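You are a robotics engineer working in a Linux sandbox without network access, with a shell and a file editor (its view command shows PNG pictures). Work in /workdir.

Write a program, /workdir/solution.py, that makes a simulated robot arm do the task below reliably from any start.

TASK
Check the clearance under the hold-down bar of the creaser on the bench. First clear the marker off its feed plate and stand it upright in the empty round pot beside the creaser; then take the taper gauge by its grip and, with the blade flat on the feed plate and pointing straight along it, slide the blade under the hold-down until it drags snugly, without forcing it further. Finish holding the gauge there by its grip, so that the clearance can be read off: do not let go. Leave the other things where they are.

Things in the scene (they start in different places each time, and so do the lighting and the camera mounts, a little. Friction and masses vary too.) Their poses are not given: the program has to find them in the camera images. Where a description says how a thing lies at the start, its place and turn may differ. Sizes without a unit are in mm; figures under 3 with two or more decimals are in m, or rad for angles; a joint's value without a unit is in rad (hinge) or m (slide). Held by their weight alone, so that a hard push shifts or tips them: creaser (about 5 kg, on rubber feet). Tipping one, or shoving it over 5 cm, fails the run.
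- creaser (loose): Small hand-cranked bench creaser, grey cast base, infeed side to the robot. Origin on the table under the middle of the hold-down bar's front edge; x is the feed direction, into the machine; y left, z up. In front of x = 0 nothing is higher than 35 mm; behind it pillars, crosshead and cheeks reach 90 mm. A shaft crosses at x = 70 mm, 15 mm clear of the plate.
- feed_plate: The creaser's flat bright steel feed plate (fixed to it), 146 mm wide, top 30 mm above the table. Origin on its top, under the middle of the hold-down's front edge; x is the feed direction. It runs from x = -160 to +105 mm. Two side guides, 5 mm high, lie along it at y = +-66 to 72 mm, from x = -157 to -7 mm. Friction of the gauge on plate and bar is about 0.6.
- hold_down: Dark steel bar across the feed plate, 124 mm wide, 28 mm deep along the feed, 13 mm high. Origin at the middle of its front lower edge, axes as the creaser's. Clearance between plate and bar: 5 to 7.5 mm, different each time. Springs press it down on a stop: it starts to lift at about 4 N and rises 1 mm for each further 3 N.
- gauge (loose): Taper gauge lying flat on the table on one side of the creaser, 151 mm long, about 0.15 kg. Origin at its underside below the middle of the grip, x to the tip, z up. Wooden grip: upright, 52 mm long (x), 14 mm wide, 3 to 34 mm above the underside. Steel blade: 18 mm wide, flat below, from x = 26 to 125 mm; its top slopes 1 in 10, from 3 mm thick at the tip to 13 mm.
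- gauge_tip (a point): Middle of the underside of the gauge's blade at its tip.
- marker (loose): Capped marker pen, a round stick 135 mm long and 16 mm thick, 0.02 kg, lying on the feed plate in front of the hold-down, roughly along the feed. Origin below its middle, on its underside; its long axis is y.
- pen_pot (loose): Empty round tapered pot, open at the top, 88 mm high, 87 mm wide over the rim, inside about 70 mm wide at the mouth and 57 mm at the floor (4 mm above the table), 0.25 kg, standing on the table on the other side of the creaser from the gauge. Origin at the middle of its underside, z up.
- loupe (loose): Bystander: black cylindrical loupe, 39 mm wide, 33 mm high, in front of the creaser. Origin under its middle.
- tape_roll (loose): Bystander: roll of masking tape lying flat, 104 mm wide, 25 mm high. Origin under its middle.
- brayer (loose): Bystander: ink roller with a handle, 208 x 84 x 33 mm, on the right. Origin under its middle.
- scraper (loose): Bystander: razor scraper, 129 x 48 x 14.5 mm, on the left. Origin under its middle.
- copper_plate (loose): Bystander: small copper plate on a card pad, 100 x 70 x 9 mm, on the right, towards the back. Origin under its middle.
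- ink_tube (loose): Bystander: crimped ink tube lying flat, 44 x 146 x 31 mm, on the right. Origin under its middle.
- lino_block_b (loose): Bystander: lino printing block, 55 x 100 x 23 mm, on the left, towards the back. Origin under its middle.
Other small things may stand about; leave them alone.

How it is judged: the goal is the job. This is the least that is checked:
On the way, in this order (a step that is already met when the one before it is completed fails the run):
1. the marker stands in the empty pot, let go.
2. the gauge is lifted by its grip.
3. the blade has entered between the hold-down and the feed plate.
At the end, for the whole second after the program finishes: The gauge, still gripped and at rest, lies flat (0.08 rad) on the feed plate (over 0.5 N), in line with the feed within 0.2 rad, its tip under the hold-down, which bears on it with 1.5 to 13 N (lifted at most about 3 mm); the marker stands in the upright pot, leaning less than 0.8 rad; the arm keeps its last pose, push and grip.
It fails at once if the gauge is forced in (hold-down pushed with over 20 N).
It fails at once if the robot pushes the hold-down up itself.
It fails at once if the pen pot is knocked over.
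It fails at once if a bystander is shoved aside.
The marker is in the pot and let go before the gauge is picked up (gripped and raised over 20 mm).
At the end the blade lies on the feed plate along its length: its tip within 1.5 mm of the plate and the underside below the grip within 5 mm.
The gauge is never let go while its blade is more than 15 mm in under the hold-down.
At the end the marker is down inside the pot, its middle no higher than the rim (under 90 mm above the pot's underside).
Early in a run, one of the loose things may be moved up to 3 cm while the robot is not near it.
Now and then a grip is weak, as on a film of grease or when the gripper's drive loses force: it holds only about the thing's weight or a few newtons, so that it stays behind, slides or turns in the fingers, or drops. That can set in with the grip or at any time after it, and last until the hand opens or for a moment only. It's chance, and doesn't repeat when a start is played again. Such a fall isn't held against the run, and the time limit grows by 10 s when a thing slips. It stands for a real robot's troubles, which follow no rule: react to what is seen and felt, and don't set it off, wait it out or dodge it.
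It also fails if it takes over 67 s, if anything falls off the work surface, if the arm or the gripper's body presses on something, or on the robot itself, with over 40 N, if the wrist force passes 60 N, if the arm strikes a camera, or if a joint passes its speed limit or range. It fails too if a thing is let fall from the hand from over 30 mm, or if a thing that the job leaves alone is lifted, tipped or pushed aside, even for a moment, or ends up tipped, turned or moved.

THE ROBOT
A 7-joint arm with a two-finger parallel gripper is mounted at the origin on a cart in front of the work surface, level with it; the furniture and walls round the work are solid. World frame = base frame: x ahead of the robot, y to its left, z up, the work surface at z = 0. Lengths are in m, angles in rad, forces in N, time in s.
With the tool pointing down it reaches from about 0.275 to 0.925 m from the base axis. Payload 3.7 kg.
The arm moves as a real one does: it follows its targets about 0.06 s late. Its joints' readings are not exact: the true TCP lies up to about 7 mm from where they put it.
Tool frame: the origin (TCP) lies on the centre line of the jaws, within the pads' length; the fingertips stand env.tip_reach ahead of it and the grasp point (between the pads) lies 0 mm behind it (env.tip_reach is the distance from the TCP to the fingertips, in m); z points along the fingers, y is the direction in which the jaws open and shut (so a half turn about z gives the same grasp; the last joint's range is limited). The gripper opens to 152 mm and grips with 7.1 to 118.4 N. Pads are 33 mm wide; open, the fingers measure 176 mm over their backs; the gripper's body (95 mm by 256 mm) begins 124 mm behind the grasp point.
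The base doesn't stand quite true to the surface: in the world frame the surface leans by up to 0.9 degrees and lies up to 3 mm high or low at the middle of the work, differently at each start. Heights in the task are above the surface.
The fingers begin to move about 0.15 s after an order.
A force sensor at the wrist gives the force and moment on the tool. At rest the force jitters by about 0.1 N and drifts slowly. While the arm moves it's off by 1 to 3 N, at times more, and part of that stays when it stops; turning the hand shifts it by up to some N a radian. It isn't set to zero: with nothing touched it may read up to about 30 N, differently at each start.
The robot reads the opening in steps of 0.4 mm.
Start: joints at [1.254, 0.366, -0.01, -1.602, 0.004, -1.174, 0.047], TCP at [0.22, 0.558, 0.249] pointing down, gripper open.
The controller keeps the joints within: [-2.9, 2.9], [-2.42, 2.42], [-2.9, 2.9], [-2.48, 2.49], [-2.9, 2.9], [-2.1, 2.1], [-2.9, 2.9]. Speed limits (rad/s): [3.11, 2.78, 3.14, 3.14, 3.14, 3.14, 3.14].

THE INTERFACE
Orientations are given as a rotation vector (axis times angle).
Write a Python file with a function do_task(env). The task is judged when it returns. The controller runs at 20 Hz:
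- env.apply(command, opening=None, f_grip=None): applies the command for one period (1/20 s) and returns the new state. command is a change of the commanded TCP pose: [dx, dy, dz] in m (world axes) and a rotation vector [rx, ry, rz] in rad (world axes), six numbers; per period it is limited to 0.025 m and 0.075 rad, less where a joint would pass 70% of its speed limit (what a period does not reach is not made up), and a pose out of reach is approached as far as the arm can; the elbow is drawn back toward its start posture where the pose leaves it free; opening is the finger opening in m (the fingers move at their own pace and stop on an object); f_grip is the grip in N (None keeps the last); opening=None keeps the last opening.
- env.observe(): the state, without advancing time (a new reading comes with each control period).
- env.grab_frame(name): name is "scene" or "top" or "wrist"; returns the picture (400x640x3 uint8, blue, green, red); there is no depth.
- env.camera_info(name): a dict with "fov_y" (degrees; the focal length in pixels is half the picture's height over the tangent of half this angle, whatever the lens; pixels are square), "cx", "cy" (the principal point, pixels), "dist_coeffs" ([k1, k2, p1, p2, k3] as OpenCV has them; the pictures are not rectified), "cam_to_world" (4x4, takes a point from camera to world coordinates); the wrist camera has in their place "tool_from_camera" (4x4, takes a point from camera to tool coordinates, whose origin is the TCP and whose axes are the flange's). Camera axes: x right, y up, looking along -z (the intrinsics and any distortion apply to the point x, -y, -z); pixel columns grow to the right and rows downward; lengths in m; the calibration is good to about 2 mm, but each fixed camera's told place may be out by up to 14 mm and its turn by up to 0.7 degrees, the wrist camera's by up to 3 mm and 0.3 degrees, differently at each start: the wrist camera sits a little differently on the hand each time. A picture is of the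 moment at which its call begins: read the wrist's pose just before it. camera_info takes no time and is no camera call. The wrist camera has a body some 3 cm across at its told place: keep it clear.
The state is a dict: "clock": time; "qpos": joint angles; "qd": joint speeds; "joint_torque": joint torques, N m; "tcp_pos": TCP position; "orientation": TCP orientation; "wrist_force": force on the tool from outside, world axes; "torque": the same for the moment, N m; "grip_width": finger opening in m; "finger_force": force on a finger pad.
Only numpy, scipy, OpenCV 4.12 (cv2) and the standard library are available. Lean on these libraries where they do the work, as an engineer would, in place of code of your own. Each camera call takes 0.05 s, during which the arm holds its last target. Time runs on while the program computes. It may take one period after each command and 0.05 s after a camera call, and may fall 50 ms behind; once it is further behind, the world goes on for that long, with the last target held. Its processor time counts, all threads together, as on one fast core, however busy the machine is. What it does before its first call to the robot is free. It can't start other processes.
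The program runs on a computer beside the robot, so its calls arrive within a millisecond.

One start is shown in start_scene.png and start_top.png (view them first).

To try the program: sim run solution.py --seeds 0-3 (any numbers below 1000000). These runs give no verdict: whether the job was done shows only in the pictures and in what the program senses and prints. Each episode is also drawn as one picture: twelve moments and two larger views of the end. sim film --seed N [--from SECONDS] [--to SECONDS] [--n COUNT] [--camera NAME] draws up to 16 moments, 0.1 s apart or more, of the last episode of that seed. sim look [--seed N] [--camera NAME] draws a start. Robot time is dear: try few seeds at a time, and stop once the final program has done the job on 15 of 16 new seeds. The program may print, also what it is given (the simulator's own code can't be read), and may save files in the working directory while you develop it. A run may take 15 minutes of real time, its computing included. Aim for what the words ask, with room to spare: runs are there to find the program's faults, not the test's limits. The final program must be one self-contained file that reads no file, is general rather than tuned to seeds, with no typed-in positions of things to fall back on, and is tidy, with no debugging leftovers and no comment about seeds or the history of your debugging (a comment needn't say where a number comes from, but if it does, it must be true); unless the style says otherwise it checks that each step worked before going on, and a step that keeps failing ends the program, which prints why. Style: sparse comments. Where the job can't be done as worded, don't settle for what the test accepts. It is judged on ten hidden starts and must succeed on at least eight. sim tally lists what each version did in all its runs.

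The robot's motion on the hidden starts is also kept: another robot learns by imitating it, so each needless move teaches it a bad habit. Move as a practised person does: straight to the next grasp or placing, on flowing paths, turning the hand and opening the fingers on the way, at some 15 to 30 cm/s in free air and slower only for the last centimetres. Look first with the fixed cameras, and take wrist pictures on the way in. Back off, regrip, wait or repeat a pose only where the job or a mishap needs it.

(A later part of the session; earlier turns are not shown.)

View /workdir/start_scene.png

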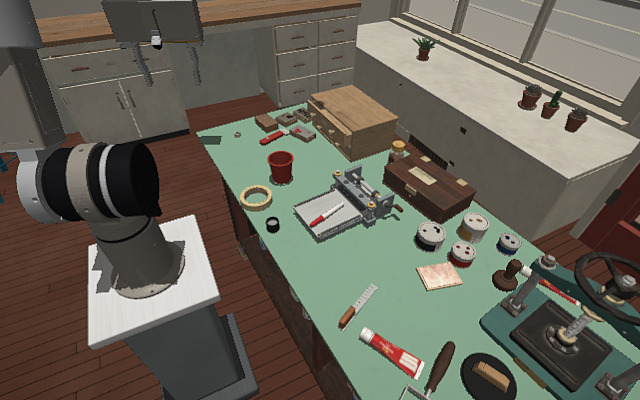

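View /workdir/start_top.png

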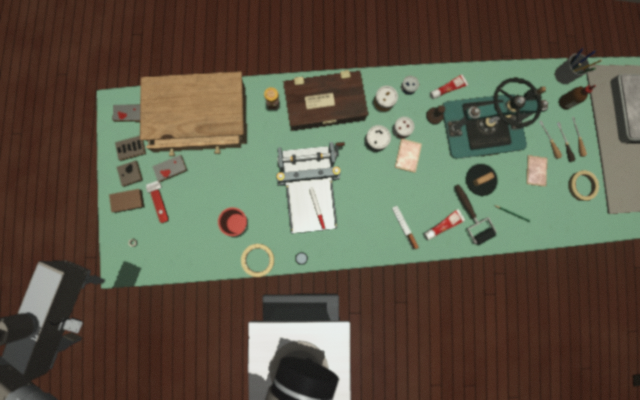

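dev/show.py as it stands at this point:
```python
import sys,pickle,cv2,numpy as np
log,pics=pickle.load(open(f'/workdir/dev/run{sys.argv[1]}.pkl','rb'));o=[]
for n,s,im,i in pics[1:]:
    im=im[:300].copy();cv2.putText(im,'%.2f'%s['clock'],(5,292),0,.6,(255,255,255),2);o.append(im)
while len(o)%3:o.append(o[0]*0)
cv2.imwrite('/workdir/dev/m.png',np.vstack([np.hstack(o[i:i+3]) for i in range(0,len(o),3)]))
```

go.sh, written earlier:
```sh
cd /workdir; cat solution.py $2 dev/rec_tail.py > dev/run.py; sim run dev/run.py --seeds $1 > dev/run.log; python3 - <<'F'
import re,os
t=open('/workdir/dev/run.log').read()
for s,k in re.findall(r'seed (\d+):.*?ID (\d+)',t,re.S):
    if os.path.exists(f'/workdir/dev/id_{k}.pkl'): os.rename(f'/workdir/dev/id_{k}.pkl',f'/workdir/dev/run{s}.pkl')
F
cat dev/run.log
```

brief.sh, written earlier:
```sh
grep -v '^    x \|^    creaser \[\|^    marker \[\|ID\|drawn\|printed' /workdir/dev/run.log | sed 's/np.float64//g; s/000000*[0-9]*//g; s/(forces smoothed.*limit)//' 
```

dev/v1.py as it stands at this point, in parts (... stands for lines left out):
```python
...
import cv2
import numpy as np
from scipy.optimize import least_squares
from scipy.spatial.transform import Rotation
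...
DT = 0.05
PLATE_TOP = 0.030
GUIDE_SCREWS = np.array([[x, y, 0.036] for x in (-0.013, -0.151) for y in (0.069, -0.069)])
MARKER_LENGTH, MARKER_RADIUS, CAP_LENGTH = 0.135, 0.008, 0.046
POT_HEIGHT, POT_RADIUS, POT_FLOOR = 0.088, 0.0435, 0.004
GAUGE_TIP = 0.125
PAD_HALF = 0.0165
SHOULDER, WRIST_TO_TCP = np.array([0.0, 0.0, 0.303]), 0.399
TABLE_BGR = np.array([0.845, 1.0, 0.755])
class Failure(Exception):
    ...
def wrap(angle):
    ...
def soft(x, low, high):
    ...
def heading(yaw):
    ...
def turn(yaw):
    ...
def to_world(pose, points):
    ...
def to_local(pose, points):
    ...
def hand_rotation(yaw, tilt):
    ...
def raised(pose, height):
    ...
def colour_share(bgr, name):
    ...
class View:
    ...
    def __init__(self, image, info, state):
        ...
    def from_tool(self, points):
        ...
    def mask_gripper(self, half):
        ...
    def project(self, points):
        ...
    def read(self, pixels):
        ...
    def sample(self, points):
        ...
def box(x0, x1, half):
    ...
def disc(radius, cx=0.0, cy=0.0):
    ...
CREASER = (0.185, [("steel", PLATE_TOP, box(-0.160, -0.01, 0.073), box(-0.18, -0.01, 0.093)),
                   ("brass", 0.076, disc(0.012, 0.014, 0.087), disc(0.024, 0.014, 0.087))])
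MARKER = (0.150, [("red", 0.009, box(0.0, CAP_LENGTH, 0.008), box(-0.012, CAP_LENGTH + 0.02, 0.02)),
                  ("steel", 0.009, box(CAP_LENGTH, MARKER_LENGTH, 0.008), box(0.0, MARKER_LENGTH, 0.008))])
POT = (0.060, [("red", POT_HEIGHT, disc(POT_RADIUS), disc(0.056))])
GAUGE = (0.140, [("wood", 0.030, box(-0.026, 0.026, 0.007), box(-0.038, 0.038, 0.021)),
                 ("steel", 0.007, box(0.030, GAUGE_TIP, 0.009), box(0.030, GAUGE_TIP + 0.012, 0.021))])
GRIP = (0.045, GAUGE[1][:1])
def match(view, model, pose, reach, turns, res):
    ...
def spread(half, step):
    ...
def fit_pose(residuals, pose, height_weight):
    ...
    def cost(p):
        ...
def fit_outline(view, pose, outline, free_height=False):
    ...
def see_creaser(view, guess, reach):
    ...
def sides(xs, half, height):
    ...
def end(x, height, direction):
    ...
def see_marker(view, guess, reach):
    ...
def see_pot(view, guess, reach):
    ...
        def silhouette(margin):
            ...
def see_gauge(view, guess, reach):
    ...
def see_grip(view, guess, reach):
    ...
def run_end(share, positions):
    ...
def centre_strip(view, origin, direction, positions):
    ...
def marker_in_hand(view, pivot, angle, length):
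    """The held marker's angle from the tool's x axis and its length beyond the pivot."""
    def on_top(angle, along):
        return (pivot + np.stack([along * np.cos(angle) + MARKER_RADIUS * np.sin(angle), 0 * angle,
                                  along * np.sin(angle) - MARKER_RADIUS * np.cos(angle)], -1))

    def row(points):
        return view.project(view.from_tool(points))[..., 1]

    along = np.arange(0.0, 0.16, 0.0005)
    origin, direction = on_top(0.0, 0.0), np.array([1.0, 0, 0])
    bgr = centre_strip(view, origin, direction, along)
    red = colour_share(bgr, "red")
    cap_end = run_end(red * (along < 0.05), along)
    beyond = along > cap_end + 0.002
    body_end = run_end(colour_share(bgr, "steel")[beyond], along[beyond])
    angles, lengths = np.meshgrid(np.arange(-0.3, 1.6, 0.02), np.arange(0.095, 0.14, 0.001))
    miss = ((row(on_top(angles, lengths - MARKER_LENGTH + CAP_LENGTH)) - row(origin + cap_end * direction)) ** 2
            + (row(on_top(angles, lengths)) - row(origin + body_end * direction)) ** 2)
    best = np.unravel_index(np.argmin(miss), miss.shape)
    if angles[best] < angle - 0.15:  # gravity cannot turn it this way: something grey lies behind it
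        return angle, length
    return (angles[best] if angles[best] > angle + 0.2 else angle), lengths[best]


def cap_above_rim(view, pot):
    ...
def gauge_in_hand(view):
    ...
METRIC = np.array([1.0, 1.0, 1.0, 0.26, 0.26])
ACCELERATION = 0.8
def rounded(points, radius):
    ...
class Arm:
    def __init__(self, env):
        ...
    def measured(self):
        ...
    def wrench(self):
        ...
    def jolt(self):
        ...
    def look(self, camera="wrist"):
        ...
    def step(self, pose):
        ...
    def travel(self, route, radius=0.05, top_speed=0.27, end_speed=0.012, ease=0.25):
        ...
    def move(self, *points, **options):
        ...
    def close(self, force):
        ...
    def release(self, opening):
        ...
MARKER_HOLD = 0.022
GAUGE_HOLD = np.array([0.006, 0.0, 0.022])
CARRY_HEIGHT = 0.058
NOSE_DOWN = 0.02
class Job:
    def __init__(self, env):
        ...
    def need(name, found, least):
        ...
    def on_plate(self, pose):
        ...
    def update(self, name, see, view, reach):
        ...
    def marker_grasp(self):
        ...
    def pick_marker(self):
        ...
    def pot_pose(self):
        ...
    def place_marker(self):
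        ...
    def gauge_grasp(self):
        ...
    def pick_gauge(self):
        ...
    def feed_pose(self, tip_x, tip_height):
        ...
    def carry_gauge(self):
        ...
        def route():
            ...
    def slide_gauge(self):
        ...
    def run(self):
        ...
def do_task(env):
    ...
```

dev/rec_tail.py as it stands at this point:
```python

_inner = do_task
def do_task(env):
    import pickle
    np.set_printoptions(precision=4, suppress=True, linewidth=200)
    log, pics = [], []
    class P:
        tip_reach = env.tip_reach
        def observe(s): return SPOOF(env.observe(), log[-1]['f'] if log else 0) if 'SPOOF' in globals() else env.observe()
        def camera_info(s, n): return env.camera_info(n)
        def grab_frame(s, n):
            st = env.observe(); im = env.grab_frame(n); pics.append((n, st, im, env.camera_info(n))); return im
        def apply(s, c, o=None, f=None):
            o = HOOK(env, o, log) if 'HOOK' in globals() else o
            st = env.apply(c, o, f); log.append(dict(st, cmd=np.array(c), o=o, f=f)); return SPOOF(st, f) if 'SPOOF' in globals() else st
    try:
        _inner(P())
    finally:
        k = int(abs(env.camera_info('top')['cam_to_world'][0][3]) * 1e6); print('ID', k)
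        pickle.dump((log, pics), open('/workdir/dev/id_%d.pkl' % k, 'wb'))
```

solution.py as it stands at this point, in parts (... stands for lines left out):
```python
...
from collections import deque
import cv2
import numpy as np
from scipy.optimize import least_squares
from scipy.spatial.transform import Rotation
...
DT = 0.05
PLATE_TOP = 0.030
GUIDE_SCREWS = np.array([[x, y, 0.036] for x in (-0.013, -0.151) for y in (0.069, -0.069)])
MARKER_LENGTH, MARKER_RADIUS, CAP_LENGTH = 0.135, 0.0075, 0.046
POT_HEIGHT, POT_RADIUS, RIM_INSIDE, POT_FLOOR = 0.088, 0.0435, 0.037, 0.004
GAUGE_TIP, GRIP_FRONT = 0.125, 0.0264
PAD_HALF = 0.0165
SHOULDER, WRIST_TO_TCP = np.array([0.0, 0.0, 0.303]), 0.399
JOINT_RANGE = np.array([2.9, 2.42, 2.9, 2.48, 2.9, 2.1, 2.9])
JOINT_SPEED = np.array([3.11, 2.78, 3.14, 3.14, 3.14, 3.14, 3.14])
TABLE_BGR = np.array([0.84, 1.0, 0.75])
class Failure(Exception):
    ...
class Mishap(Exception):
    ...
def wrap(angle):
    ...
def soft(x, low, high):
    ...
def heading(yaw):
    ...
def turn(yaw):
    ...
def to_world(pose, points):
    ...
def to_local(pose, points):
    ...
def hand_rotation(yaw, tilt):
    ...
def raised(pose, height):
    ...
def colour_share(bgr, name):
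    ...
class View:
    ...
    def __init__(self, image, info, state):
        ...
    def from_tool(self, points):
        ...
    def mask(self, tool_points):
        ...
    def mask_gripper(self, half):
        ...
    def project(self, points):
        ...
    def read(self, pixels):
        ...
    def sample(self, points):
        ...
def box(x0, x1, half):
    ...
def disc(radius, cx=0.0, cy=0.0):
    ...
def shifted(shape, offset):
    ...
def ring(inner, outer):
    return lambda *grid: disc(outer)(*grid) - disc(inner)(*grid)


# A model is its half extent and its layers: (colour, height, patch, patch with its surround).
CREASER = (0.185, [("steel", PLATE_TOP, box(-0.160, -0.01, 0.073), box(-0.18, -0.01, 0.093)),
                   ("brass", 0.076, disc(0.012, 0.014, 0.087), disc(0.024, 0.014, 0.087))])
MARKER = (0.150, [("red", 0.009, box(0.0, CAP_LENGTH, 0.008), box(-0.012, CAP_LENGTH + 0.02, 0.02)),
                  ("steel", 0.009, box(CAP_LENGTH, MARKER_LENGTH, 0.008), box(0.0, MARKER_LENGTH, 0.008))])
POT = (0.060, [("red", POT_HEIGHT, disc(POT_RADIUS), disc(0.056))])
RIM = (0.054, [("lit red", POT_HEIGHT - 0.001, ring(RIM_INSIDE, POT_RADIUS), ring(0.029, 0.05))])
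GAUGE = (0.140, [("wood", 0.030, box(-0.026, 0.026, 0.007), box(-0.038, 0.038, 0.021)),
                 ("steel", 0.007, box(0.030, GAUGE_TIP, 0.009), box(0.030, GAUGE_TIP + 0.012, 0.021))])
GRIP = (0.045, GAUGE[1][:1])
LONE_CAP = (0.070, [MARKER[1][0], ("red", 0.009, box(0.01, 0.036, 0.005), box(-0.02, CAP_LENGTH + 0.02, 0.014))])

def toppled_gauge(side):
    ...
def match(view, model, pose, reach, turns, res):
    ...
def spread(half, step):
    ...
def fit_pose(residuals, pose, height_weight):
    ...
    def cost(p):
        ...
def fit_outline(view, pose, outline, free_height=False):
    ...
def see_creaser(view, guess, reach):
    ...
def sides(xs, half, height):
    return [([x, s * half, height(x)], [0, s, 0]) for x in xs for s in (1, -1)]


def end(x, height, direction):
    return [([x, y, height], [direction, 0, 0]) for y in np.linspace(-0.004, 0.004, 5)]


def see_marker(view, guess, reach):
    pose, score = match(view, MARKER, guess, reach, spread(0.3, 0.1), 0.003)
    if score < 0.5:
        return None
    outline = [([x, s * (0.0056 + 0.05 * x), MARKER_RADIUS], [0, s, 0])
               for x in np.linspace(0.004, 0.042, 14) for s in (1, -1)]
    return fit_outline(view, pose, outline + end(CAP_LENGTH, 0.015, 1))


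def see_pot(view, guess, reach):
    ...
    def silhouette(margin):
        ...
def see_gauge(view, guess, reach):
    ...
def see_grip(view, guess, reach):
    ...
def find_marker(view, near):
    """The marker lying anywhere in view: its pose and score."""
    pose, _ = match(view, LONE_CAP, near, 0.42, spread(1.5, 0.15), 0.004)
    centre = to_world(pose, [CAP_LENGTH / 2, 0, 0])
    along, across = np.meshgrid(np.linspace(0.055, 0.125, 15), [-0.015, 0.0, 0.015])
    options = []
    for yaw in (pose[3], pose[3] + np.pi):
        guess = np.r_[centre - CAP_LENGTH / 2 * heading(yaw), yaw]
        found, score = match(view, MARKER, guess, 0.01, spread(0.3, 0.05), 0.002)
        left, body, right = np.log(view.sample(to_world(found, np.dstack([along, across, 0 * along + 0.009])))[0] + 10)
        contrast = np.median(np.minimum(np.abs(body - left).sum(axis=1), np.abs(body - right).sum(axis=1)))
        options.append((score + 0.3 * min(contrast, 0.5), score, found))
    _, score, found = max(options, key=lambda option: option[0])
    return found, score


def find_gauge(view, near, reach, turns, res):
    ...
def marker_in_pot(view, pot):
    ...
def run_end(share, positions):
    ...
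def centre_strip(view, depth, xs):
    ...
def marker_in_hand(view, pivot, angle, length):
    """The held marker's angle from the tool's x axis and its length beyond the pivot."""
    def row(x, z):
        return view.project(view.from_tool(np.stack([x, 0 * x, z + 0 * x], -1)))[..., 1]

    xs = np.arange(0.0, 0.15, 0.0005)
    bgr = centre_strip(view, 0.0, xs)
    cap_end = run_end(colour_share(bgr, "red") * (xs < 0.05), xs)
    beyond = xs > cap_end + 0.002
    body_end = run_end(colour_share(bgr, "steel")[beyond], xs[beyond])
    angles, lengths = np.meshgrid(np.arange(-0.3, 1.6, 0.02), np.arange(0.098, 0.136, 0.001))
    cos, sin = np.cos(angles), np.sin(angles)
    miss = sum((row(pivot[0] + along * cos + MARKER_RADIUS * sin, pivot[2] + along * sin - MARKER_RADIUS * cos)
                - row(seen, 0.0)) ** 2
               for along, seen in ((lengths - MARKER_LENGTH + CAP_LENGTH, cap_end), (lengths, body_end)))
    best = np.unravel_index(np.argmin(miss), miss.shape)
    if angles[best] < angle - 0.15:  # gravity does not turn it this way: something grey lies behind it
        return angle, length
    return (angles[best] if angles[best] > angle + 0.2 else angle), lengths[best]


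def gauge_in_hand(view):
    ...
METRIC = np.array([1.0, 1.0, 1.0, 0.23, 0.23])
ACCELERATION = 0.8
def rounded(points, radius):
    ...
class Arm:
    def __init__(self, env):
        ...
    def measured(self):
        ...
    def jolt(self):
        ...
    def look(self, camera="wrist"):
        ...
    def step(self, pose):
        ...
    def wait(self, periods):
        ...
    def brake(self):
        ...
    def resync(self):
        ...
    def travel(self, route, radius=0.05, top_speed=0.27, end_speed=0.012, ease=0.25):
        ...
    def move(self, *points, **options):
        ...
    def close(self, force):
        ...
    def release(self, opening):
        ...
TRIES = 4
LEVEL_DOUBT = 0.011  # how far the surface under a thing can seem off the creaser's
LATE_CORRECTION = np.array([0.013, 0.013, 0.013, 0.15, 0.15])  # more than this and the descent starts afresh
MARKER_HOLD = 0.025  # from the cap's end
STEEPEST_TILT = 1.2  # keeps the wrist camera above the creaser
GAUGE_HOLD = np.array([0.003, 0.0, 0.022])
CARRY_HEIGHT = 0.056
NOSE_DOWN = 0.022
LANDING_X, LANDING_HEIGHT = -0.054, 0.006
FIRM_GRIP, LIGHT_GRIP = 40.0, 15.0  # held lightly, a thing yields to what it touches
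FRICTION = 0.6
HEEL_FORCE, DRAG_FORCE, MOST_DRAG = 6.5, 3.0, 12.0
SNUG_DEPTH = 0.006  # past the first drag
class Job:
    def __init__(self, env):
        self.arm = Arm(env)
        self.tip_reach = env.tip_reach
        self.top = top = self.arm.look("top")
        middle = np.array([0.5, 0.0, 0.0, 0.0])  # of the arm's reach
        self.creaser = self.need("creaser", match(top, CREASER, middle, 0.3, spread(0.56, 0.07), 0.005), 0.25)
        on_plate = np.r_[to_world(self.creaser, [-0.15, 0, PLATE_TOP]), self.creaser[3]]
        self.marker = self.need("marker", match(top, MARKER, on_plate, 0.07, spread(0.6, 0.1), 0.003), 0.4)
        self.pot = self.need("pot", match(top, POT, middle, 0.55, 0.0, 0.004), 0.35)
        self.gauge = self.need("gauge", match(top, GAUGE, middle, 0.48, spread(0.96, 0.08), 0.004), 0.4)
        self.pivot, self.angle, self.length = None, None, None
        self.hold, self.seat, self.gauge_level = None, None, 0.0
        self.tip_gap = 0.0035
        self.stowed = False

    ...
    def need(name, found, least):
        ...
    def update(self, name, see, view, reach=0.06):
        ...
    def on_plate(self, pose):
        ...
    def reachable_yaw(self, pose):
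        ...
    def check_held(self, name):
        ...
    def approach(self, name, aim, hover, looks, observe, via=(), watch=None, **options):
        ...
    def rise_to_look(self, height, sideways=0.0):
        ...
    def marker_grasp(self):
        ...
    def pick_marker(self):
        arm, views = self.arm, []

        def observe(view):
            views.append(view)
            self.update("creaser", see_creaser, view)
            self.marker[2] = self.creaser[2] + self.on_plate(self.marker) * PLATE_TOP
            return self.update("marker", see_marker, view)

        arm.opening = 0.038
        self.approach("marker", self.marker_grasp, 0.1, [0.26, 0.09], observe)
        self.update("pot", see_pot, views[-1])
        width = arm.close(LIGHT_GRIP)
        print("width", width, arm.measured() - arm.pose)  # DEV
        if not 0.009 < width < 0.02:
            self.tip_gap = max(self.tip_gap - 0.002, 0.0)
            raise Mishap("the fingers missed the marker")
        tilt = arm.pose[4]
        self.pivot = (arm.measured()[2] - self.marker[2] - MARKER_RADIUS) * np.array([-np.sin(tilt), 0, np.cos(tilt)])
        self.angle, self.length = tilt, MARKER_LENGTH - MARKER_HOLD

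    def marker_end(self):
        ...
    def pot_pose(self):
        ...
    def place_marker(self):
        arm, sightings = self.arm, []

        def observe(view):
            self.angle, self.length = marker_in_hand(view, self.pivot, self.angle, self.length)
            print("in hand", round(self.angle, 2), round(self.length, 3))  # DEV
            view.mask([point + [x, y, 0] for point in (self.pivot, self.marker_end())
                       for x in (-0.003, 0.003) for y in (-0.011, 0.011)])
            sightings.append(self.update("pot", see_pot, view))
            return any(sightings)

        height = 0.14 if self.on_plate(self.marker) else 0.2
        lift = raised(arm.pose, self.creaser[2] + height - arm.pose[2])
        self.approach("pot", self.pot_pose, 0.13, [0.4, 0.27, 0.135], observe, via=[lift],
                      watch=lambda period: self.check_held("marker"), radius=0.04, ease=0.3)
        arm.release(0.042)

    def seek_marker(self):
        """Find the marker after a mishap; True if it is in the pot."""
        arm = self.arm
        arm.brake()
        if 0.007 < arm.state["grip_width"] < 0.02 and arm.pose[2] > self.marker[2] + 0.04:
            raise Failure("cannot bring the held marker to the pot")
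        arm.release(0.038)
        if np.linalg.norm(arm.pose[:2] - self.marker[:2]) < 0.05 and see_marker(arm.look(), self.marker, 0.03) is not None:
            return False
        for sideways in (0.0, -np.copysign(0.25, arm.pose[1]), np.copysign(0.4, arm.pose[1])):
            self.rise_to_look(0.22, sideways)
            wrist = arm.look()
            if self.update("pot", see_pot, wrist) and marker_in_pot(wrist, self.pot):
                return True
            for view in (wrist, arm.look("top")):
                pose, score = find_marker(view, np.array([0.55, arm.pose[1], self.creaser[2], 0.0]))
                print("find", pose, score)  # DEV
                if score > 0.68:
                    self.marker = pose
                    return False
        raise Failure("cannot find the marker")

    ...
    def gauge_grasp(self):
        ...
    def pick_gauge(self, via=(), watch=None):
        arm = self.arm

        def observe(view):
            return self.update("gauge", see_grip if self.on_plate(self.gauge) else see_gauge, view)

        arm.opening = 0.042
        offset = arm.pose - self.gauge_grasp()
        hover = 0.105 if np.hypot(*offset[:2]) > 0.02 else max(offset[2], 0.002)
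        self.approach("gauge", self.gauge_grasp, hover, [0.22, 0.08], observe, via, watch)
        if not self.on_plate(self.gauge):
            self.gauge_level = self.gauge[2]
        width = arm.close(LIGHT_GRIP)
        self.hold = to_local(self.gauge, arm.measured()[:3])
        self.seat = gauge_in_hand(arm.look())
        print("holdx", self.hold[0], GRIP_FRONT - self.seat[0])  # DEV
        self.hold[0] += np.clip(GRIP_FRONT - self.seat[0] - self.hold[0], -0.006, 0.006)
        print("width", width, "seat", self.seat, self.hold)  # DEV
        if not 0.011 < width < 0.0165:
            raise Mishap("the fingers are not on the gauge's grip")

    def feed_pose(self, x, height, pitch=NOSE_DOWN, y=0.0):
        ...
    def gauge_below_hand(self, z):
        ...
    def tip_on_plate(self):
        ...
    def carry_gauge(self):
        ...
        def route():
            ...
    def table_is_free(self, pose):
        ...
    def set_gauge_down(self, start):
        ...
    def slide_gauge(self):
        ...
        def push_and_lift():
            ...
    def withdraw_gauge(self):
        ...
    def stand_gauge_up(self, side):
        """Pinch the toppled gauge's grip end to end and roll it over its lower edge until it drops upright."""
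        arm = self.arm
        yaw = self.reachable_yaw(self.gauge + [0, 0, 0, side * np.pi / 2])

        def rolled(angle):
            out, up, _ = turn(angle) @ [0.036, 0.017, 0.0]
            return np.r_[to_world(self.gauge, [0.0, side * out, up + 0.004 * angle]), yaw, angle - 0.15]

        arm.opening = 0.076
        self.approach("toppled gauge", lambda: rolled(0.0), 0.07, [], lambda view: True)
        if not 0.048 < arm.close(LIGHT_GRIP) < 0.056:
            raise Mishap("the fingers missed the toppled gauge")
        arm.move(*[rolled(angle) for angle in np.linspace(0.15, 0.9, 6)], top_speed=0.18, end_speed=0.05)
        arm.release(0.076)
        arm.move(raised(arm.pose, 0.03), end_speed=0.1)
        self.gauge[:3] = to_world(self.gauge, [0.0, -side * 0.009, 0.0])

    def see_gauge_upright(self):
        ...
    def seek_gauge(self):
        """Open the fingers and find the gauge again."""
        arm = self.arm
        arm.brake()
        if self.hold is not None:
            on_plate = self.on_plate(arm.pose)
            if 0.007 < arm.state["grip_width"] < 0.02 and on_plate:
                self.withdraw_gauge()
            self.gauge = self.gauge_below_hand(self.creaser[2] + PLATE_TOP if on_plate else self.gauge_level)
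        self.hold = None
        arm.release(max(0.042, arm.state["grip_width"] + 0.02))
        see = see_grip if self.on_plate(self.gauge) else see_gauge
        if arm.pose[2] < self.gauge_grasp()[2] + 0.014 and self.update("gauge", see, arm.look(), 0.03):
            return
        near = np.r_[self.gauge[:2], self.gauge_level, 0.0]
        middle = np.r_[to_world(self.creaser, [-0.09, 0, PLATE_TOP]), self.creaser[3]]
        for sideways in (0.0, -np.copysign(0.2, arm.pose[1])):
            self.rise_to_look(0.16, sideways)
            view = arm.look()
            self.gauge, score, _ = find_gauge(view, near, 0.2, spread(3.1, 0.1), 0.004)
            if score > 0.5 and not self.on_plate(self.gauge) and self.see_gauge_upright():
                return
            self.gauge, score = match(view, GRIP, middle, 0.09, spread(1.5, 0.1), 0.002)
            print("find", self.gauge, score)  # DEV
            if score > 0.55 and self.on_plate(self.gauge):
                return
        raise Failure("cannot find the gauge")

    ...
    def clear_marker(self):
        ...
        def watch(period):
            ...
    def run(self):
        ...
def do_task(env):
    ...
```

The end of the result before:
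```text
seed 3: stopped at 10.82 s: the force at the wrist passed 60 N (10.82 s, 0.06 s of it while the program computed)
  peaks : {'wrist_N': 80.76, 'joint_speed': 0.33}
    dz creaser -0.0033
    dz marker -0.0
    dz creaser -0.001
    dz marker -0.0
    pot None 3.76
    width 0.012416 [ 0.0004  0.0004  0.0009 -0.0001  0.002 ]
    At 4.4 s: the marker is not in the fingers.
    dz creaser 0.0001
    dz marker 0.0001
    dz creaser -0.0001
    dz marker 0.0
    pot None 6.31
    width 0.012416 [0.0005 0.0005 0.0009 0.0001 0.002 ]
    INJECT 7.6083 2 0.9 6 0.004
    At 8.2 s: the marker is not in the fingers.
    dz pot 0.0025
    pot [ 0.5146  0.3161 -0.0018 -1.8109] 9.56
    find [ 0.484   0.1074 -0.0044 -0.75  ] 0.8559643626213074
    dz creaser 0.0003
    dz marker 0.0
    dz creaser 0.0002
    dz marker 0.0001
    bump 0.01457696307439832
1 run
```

```bash
cd /workdir && cat dev/run.log | cut -c1-200; sim film --seed 3 --from 7.6 --to 10.82 --n 12
```

```text
seed 3: stopped at 10.82 s: the force at the wrist passed 60 N (10.82 s, 0.06 s of it while the program computed)
  peaks (forces smoothed over 0.04 s; joint_speed as a share of its limit): {'wrist_N': 80.76, 'joint_speed': 0.33}
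  printed:
    dz creaser -0.0033
    creaser [ 0.5309 -0.0132 -0.0033  0.0375] 2.16
    dz marker -0.0
    marker [ 0.3588 -0.0119  0.0267 -0.1184] 2.16
    dz creaser -0.001
    creaser [ 0.5303 -0.0114 -0.0043  0.0364] 2.86
    dz marker -0.0
    marker [ 0.358  -0.0091  0.0257 -0.1281] 2.86
    pot None 3.76
    width 0.012416 [ 0.0004  0.0004  0.0009 -0.0001  0.002 ]
    At 4.4 s: the marker is not in the fingers.
    dz creaser 0.0001
    creaser [ 0.5308 -0.0108 -0.0042  0.0362] 4.96
    dz marker 0.0001
    marker [ 0.359  -0.0097  0.0258 -0.1554] 4.96
    dz creaser -0.0001
    creaser [ 0.5306 -0.011  -0.0044  0.0369] 5.31
    dz marker 0.0
    marker [ 0.3583 -0.0099  0.0257 -0.1508] 5.31
    pot None 6.31
    width 0.012416 [0.0005 0.0005 0.0009 0.0001 0.002 ]
    INJECT 7.6083 2 0.9 6 0.004
    At 8.2 s: the marker is not in the fingers.
    dz pot 0.0025
    pot [ 0.5146  0.3161 -0.0018 -1.8109] 9.56
    find [ 0.484   0.1074 -0.0044 -0.75  ] 0.8559643626213074
    dz creaser 0.0003
    creaser [ 0.53   -0.0115 -0.0041  0.0377] 9.71
    dz marker 0.0
    marker [ 0.484   0.1058 -0.0041 -0.708 ] 9.71
    dz creaser 0.0002
    creaser [ 0.5304 -0.0121 -0.0039  0.0359] 10.41
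    dz marker 0.0001
    marker [ 0.4854  0.1071 -0.0038 -0.7737] 10.41
    bump 0.01457696307439832
seed 3 drawn, picture: /workdir/pics/film_37_3.png
1 run
picture: /workdir/pics/part_1_3.png
```

View /workdir/pics/part_1_3.png

```bash
cd /workdir && sim film --seed 3 --from 9.5 --to 10.82 --n 6 --camera wrist
```

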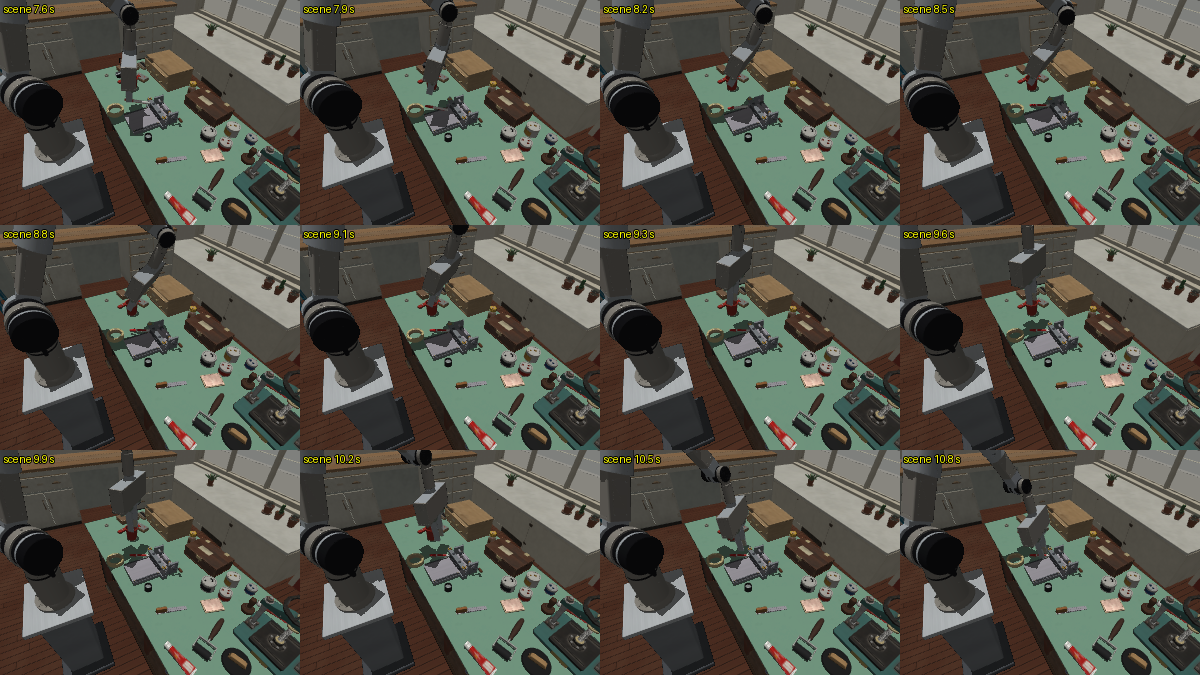

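```text
picture: /workdir/pics/part_2_3.png
```

View /workdir/pics/part_2_3.png

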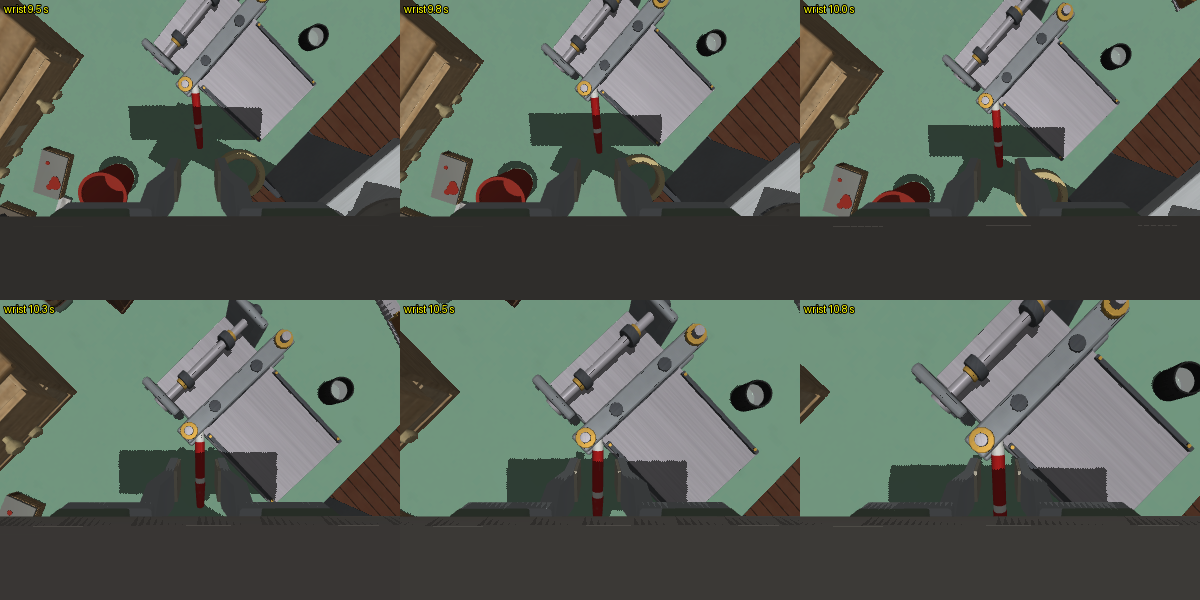

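```bash
cd /workdir && sim film --seed 3 --from 10.3 --to 10.4 --n 1 --camera wrist; python3 -c "
import cv2,glob,os
f=max(glob.glob('pics/part_*'),key=os.path.getmtime);im=cv2.imread(f);print(im.shape)
h,w=im.shape[:2]
import pickle,numpy as np
a=cv2.resize(im[int(h*.3):int(h*.75),:min(w,int(h*1.4))],None,fx=900/h*1.2,fy=900/h*1.2,interpolation=cv2.INTER_CUBIC)
cv2.imwrite('dev/z.png',a)
"; python3 dev/show.py 1
```

View /workdir/dev/z.png

View /workdir/dev/m.png

```text
picture: /workdir/pics/part_3_3.png
(450, 1200, 3)
```

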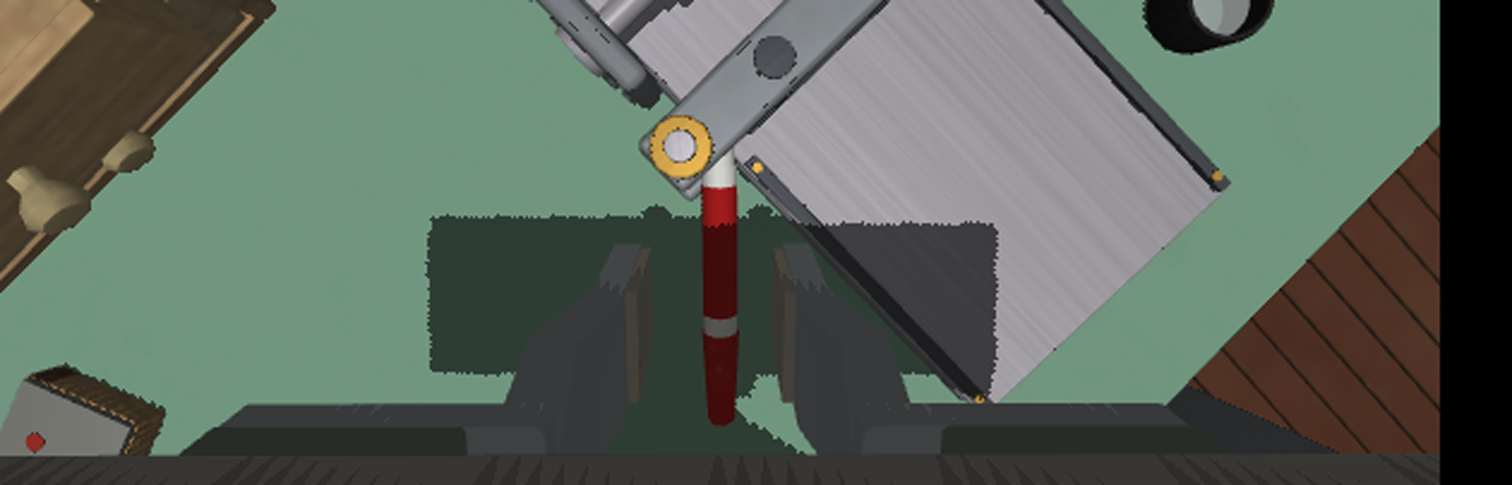

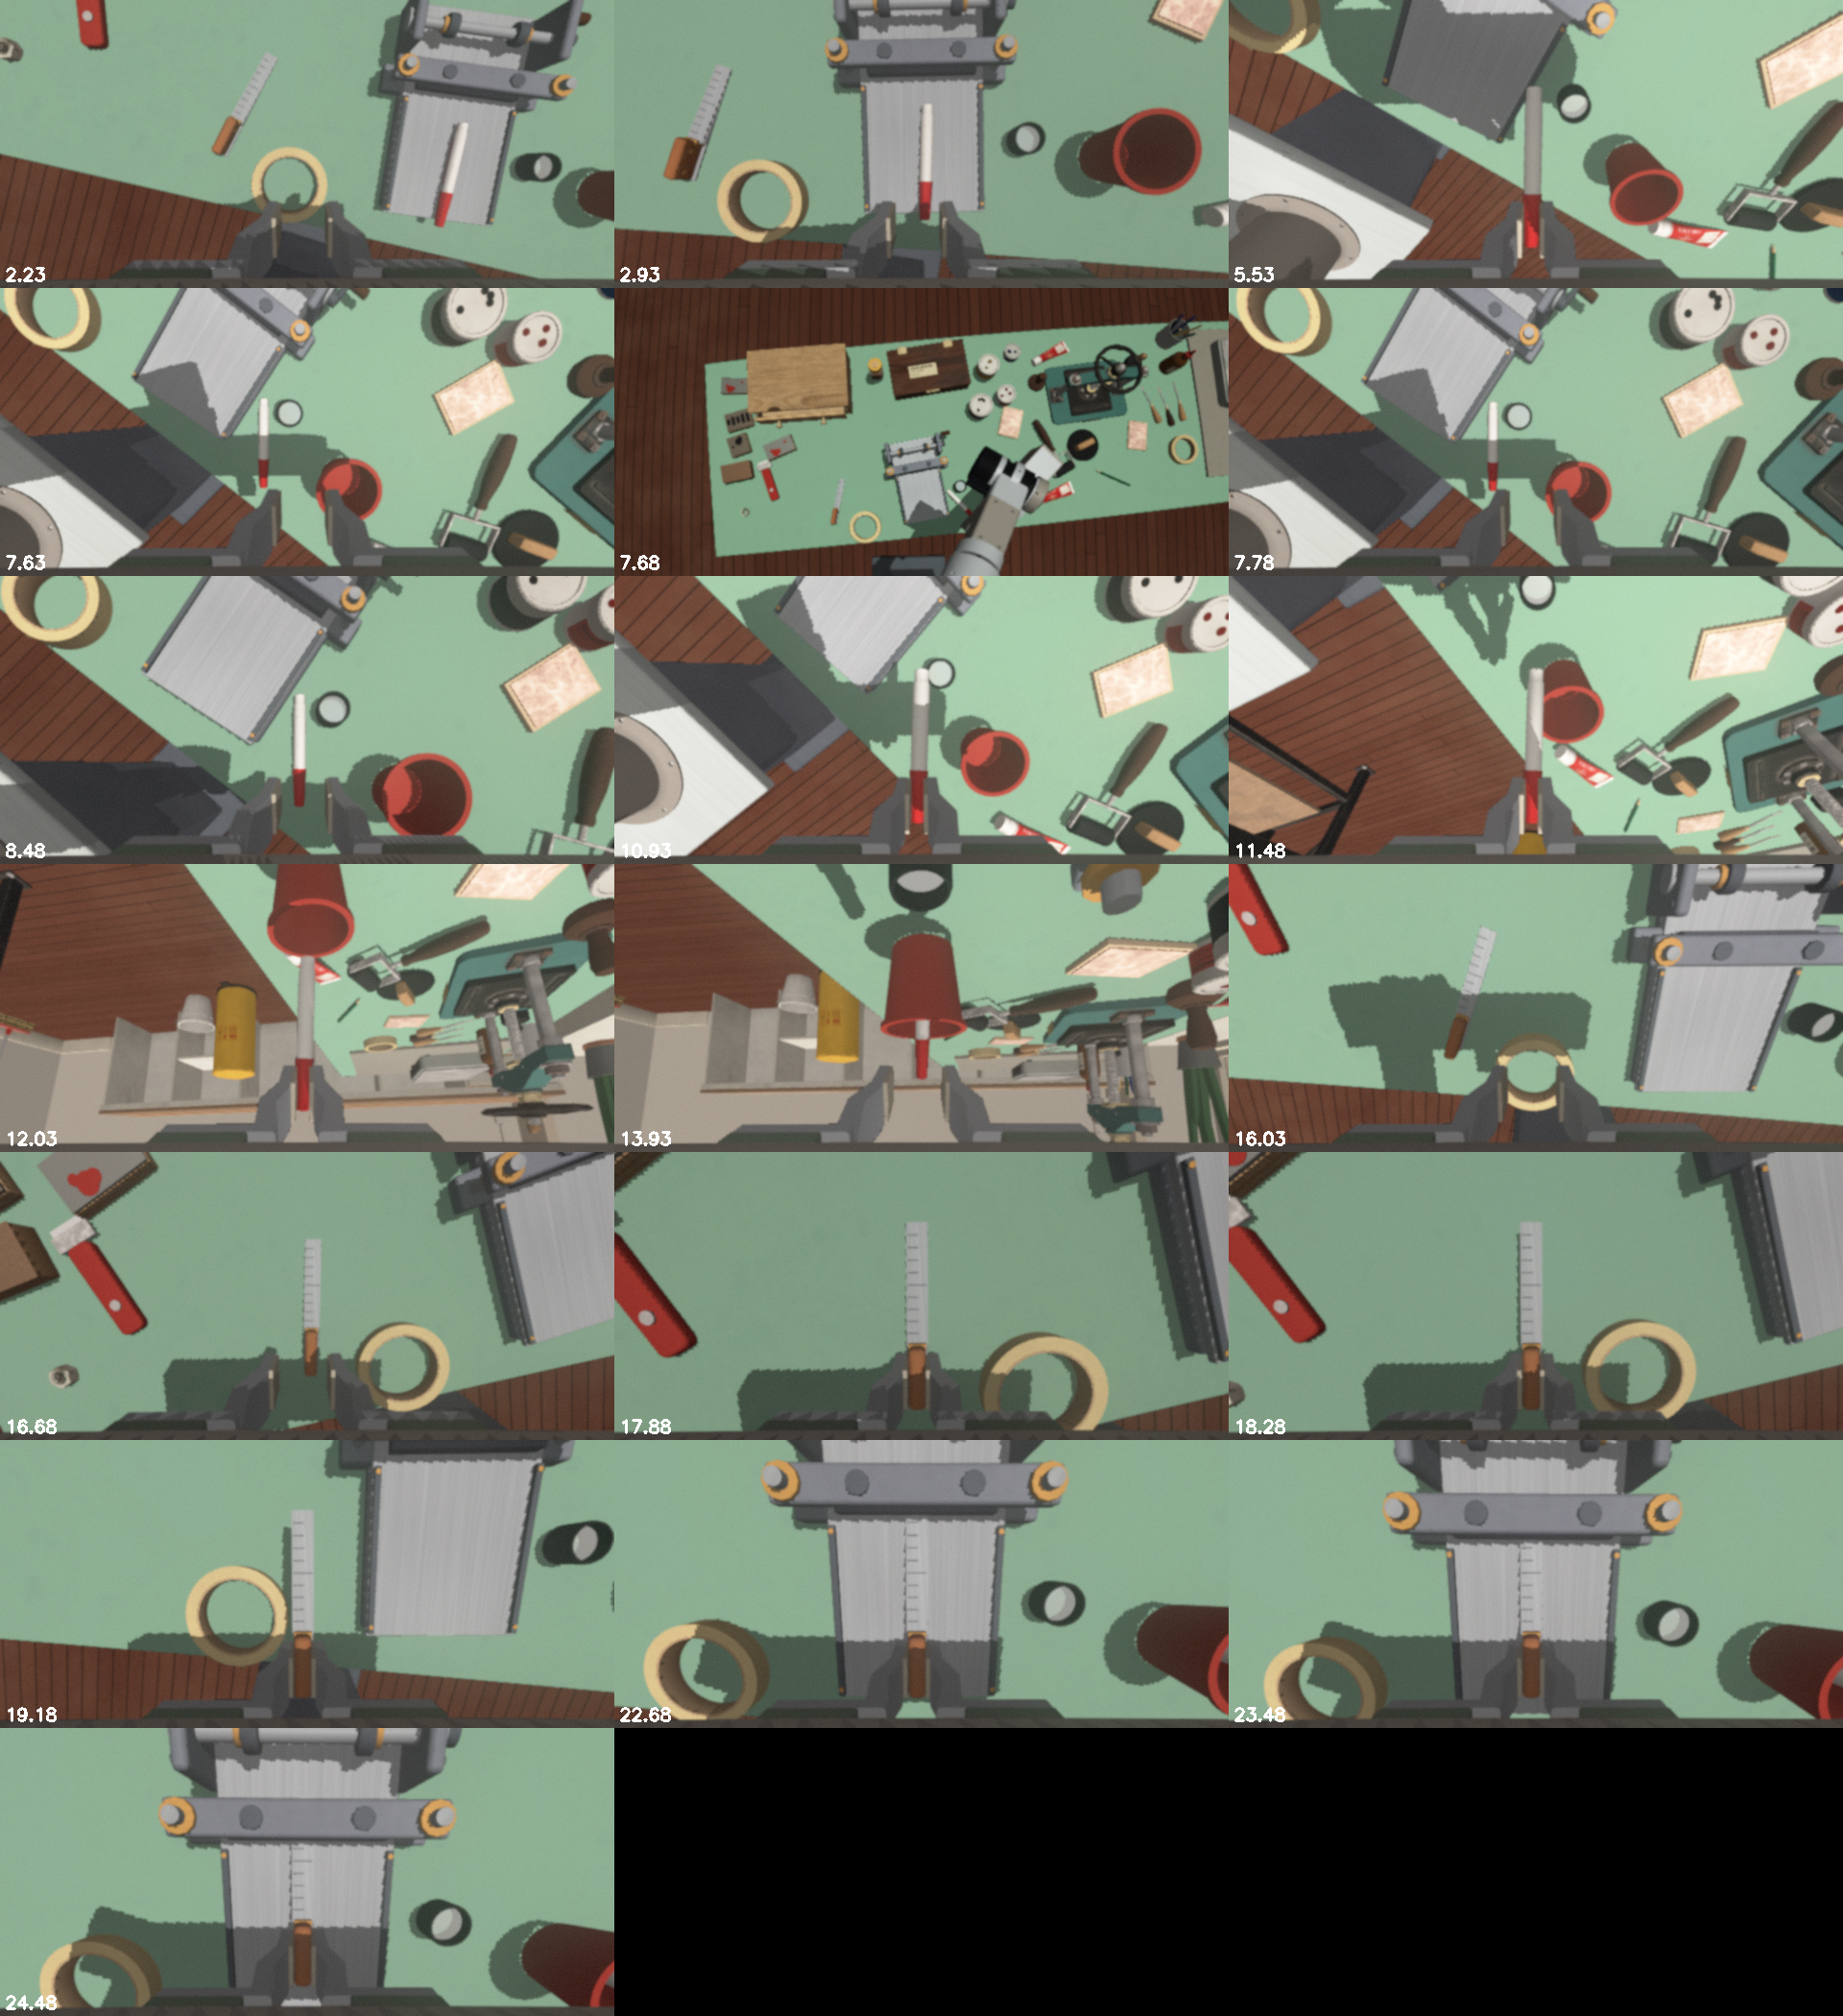

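```bash
cd /workdir && sim film --seed 3 --from 2.8 --to 8.4 --n 12 --camera wrist; python3 -c "
import pickle,cv2,numpy as np
exec(open('solution.py').read())
o=[]
for k in range(16):
    d=pickle.load(open(f'dev/start{k}.pkl','rb'))
    if k==0: print(d.keys())
    v=View(d['top'],d['top_i'],dict(orientation=[0,0,0],tcp_pos=[0,0,0]))
    c,_=match(v,CREASER,np.array([.5,0,0,0]),.3,spread(.56,.07),.005)
    m,sc=match(v,MARKER,np.r_[to_world(c,[-.15,0,.03]),c[3]],.07,spread(.6,.1),.003)
    x,y=np.meshgrid(np.arange(-.03,.17,.0005),np.arange(-.03,.03,.0005))
    o.append(np.clip(v.sample(to_world(m,np.dstack([x,y,0*x+.009])))[0],0,255).astype(np.uint8));print(k,round(sc,2))
cv2.imwrite('dev/z.png',np.vstack([np.hstack(o[i:i+4]) for i in range(0,16,4)]))
"
```

View /workdir/dev/z.png

View /workdir/pics/part_4_3.png

```text
picture: /workdir/pics/part_4_3.png
dict_keys(['s', 'scene', 'scene_i', 'top', 'top_i', 'wrist', 'wrist_i'])
0 0.81
1 0.83
2 0.85
3 0.79
4 0.8
5 0.78
6 0.79
7 0.8
8 0.74
9 0.79
10 0.81
11 0.87
12 0.79
13 0.78
14 0.78
15 0.79
```

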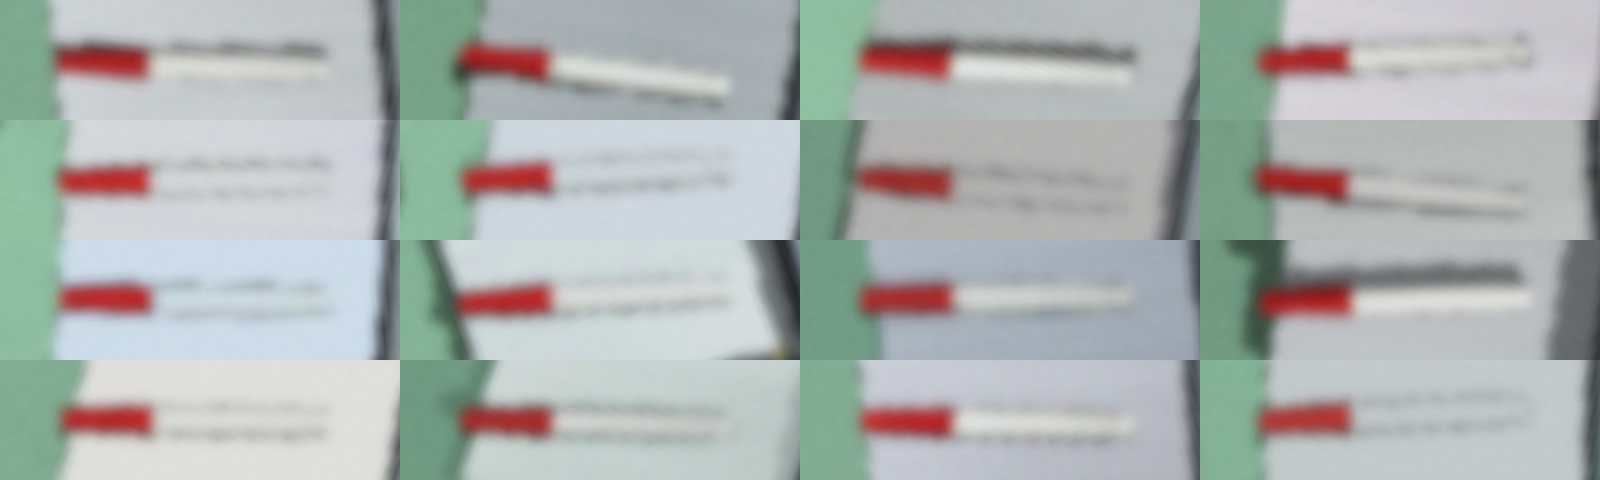

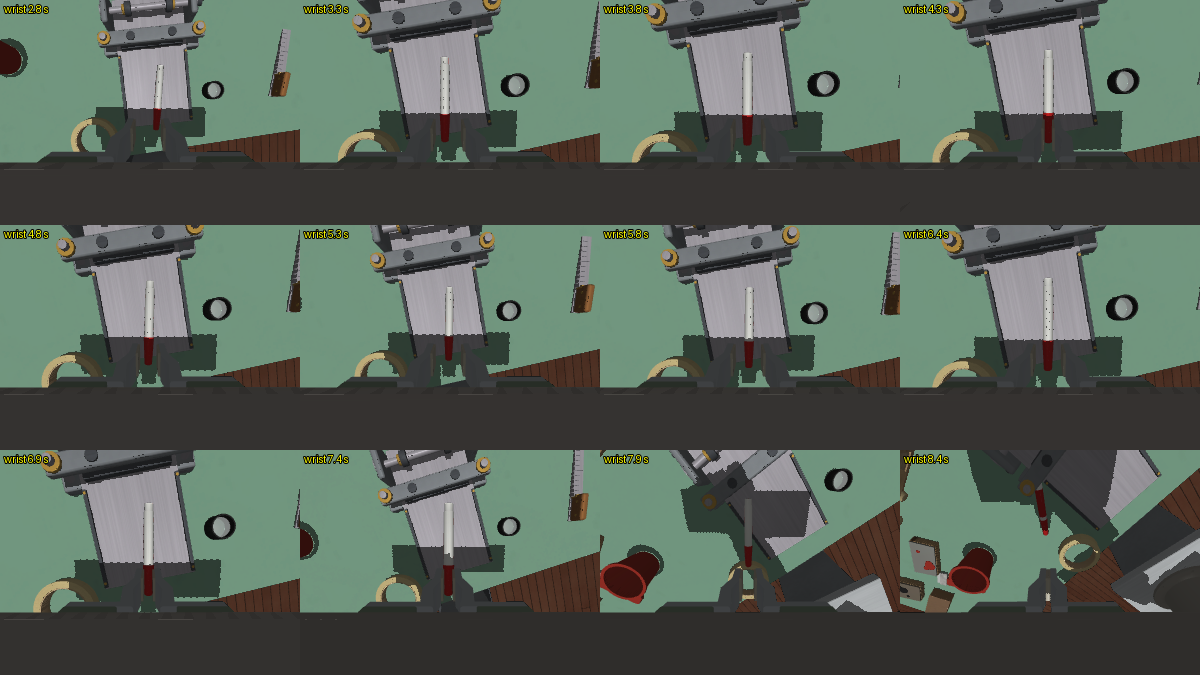

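```bash
cd /workdir && cat > /tmp/e2.py <<'EOF'
exec(open('dev/ed.py').read())
rep('''POT = (0.060''','''ROLLED_MARKER = (0.150, [MARKER[1][0], ("red", 0.009, box(0.053, 0.112, 0.008), box(0.047, 0.124, 0.02)),
                         ("steel", 0.009, box(0.114, MARKER_LENGTH, 0.008), box(0.09, MARKER_LENGTH, 0.008))])
POT = (0.060''')
rep('''def see_marker(view, guess, reach):
    pose, score = match(view, MARKER, guess, reach, spread(0.3, 0.1), 0.003)
''','''def see_marker(view, guess, reach):
    pose, score = match(view, MARKER, guess, reach, spread(0.3, 0.1), 0.003)
    pose, score = with_label(view, pose, score, [0.0])
''')
rep('''def see_marker(view''','''def with_label(view, pose, score, senses):
    """A marker that has rolled shows a red label on its barrel, which can be taken for the cap."""
    x, y = np.meshgrid(np.r_[-0.045:-0.015:0.003, 0.065:0.095:0.003], spread(0.006, 0.003))
    if colour_share(view.sample(to_world(pose, np.dstack([x, y, 0 * x + 0.009])))[0], "red").mean() < 0.15:
        return pose, score
    rolled = match(view, ROLLED_MARKER, pose, 0.12, np.add.outer(senses, spread(0.15, 0.05)).ravel(), 0.003)
    print("rolled", rolled, pose, score)  # DEV
    return rolled if rolled[1] > 0.66 else (pose, score)


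def see_marker(view''')
rep('''    _, score, found = max(options, key=lambda option: option[0])
    return found, score
''','''    _, score, found = max(options, key=lambda option: option[0])
    return with_label(view, found, score, [0.0, np.pi])
''')
rep('''    cap_end = run_end(colour_share(bgr, "red") * (xs < 0.05), xs)
''','''    red = colour_share(bgr, "red")
    if red[(xs > 0.045) & (xs < 0.07)].mean() > 0.5:  # the label hides where the cap ends
        return angle, length
    cap_end = run_end(red * (xs < 0.05), xs)
''')
rep('''        self.approach("marker", self.marker_grasp, 0.1, [0.26, 0.09], observe)
''','''        self.approach("marker", self.marker_grasp, 0.1, [0.26, 0.09], observe, ease=self.ease)
''')
rep('''[0.22, 0.08], observe, via, watch)
''','''[0.22, 0.08], observe, via, watch, ease=self.ease)
''')
rep('''[], lambda view: True)''','''[], lambda view: True, ease=self.ease)''')
rep('''        self.stowed = False
''','''        self.stowed, self.ease = False, BRISK
''')
rep('''TRIES = 4
''','''TRIES = 4
BRISK, WARY = 0.25, 0.8  # time constants of a descent; a fallen thing may lie close to something hard
''')
rep('''            self.rise_to_look(0.22, sideways)
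''','''            self.ease = WARY
            self.rise_to_look(0.22, sideways)
''')
rep('''            self.rise_to_look(0.16, sideways)
''','''            self.ease = WARY
            self.rise_to_look(0.16, sideways)
''')
rep('''        arm.release(0.042)

    def seek_marker''','''        arm.release(0.042)
        self.ease = BRISK

    def seek_marker''')
save()
EOF
python3 /tmp/e2.py
python3 - <<'EOF'
s=open('/workdir/dev/rec_tail.py').read()
s=s.replace("pics.append((n, st, im, env.camera_info(n))); return im","pics.append((n, st, im, env.camera_info(n))); pickle.dump(pics[-1], inc); inc.flush(); return im")
s=s.replace("    class P:","    inc = open('/workdir/dev/inc_%d.pkl' % int(abs(env.camera_info('top')['cam_to_world'][0][3]) * 1e6), 'wb')\n    class P:")
open('/workdir/dev/rec_tail.py','w').write(s)
EOF
bash dev/go.sh 3 dev/inj.py >/dev/null; bash dev/brief.sh
```

```text
seed 3: ran (40.83 s, 0.43 s of it while the program computed)
  peaks : {'wrist_N': 20.0, 'joint_speed': 0.7}
    dz creaser -0.0033
    dz marker -0.0
    dz creaser -0.0011
    dz marker 0.0
    pot None 3.79
    width 0.012416 [ 0.0004  0.0004  0.0009 -0.0001  0.002 ]
    in hand 0.13 0.111
    dz pot 0.0054
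    pot [ 0.5156  0.3161  0.001  -1.5005] 5.89
    in hand 0.13 0.111
    dz pot 0.0055
    pot [ 0.5157  0.316   0.0012 -1.4559] 6.44
    in hand 0.13 0.111
    dz pot 0.006
    pot [ 0.5157  0.3154  0.0017 -1.6212] 6.99
    dz gauge -0.0019
    gauge [ 0.4387 -0.2875 -0.0062 -0.2119] 11.09
    dz gauge 0.0006
    gauge [ 0.4384 -0.2866 -0.0038 -0.2179] 11.69
    holdx 0.002411481634332933 0.0011499999999999566
    width 0.013968 seat ((0.02525), (0.12325)) [0.0011 0.0008 0.0227]
    seat 0.02525 0.12325 0.0 False
    INJECT 13.8417 2 0.9 6 0.004
    seat -0.024 -0.022 0.37765 False
    At 14.1 s: the gauge is not in the fingers.
    find [(array([ 0.3624, -0.1759, -0.0038, -0.1   ]), 0.445173054933548, 0), (array([ 0.3744, -0.1919, -0.0038,  0.    ]), 0.36980825662612915, 1), (array([ 0.3624, -0.1639, -0.0038, -0.2   ]), 0.5102227330207825, -1)]
    find [(array([ 0.3644, -0.1779, -0.0038, -0.06  ]), 0.5438090562820435, 0), (array([ 0.3624, -0.1899, -0.0038,  0.02  ]), 0.47848305106163025, 1), (array([ 0.3664, -0.1639, -0.0038, -0.22  ]), 0.7864936590194702, -1)]
    find [(array([ 0.3624, -0.1791, -0.0038, -0.12  ]), 0.5435869097709656, 0), (array([ 0.3584, -0.1931, -0.0038,  0.    ]), 0.4871998429298401, 1), (array([ 0.3644, -0.1671, -0.0038, -0.24  ]), 0.788463830947876, -1)]
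    find [(array([ 0.3585, -0.1804, -0.0038, -0.14  ]), 0.5305181741714478, 0), (array([ 0.3565, -0.1964, -0.0038, -0.02  ]), 0.47389698028564453, 1), (array([ 0.3605, -0.1684, -0.0038, -0.26  ]), 0.7840982675552368, -1)]
    Stopped: cannot stand the toppled gauge up.
1 run
```

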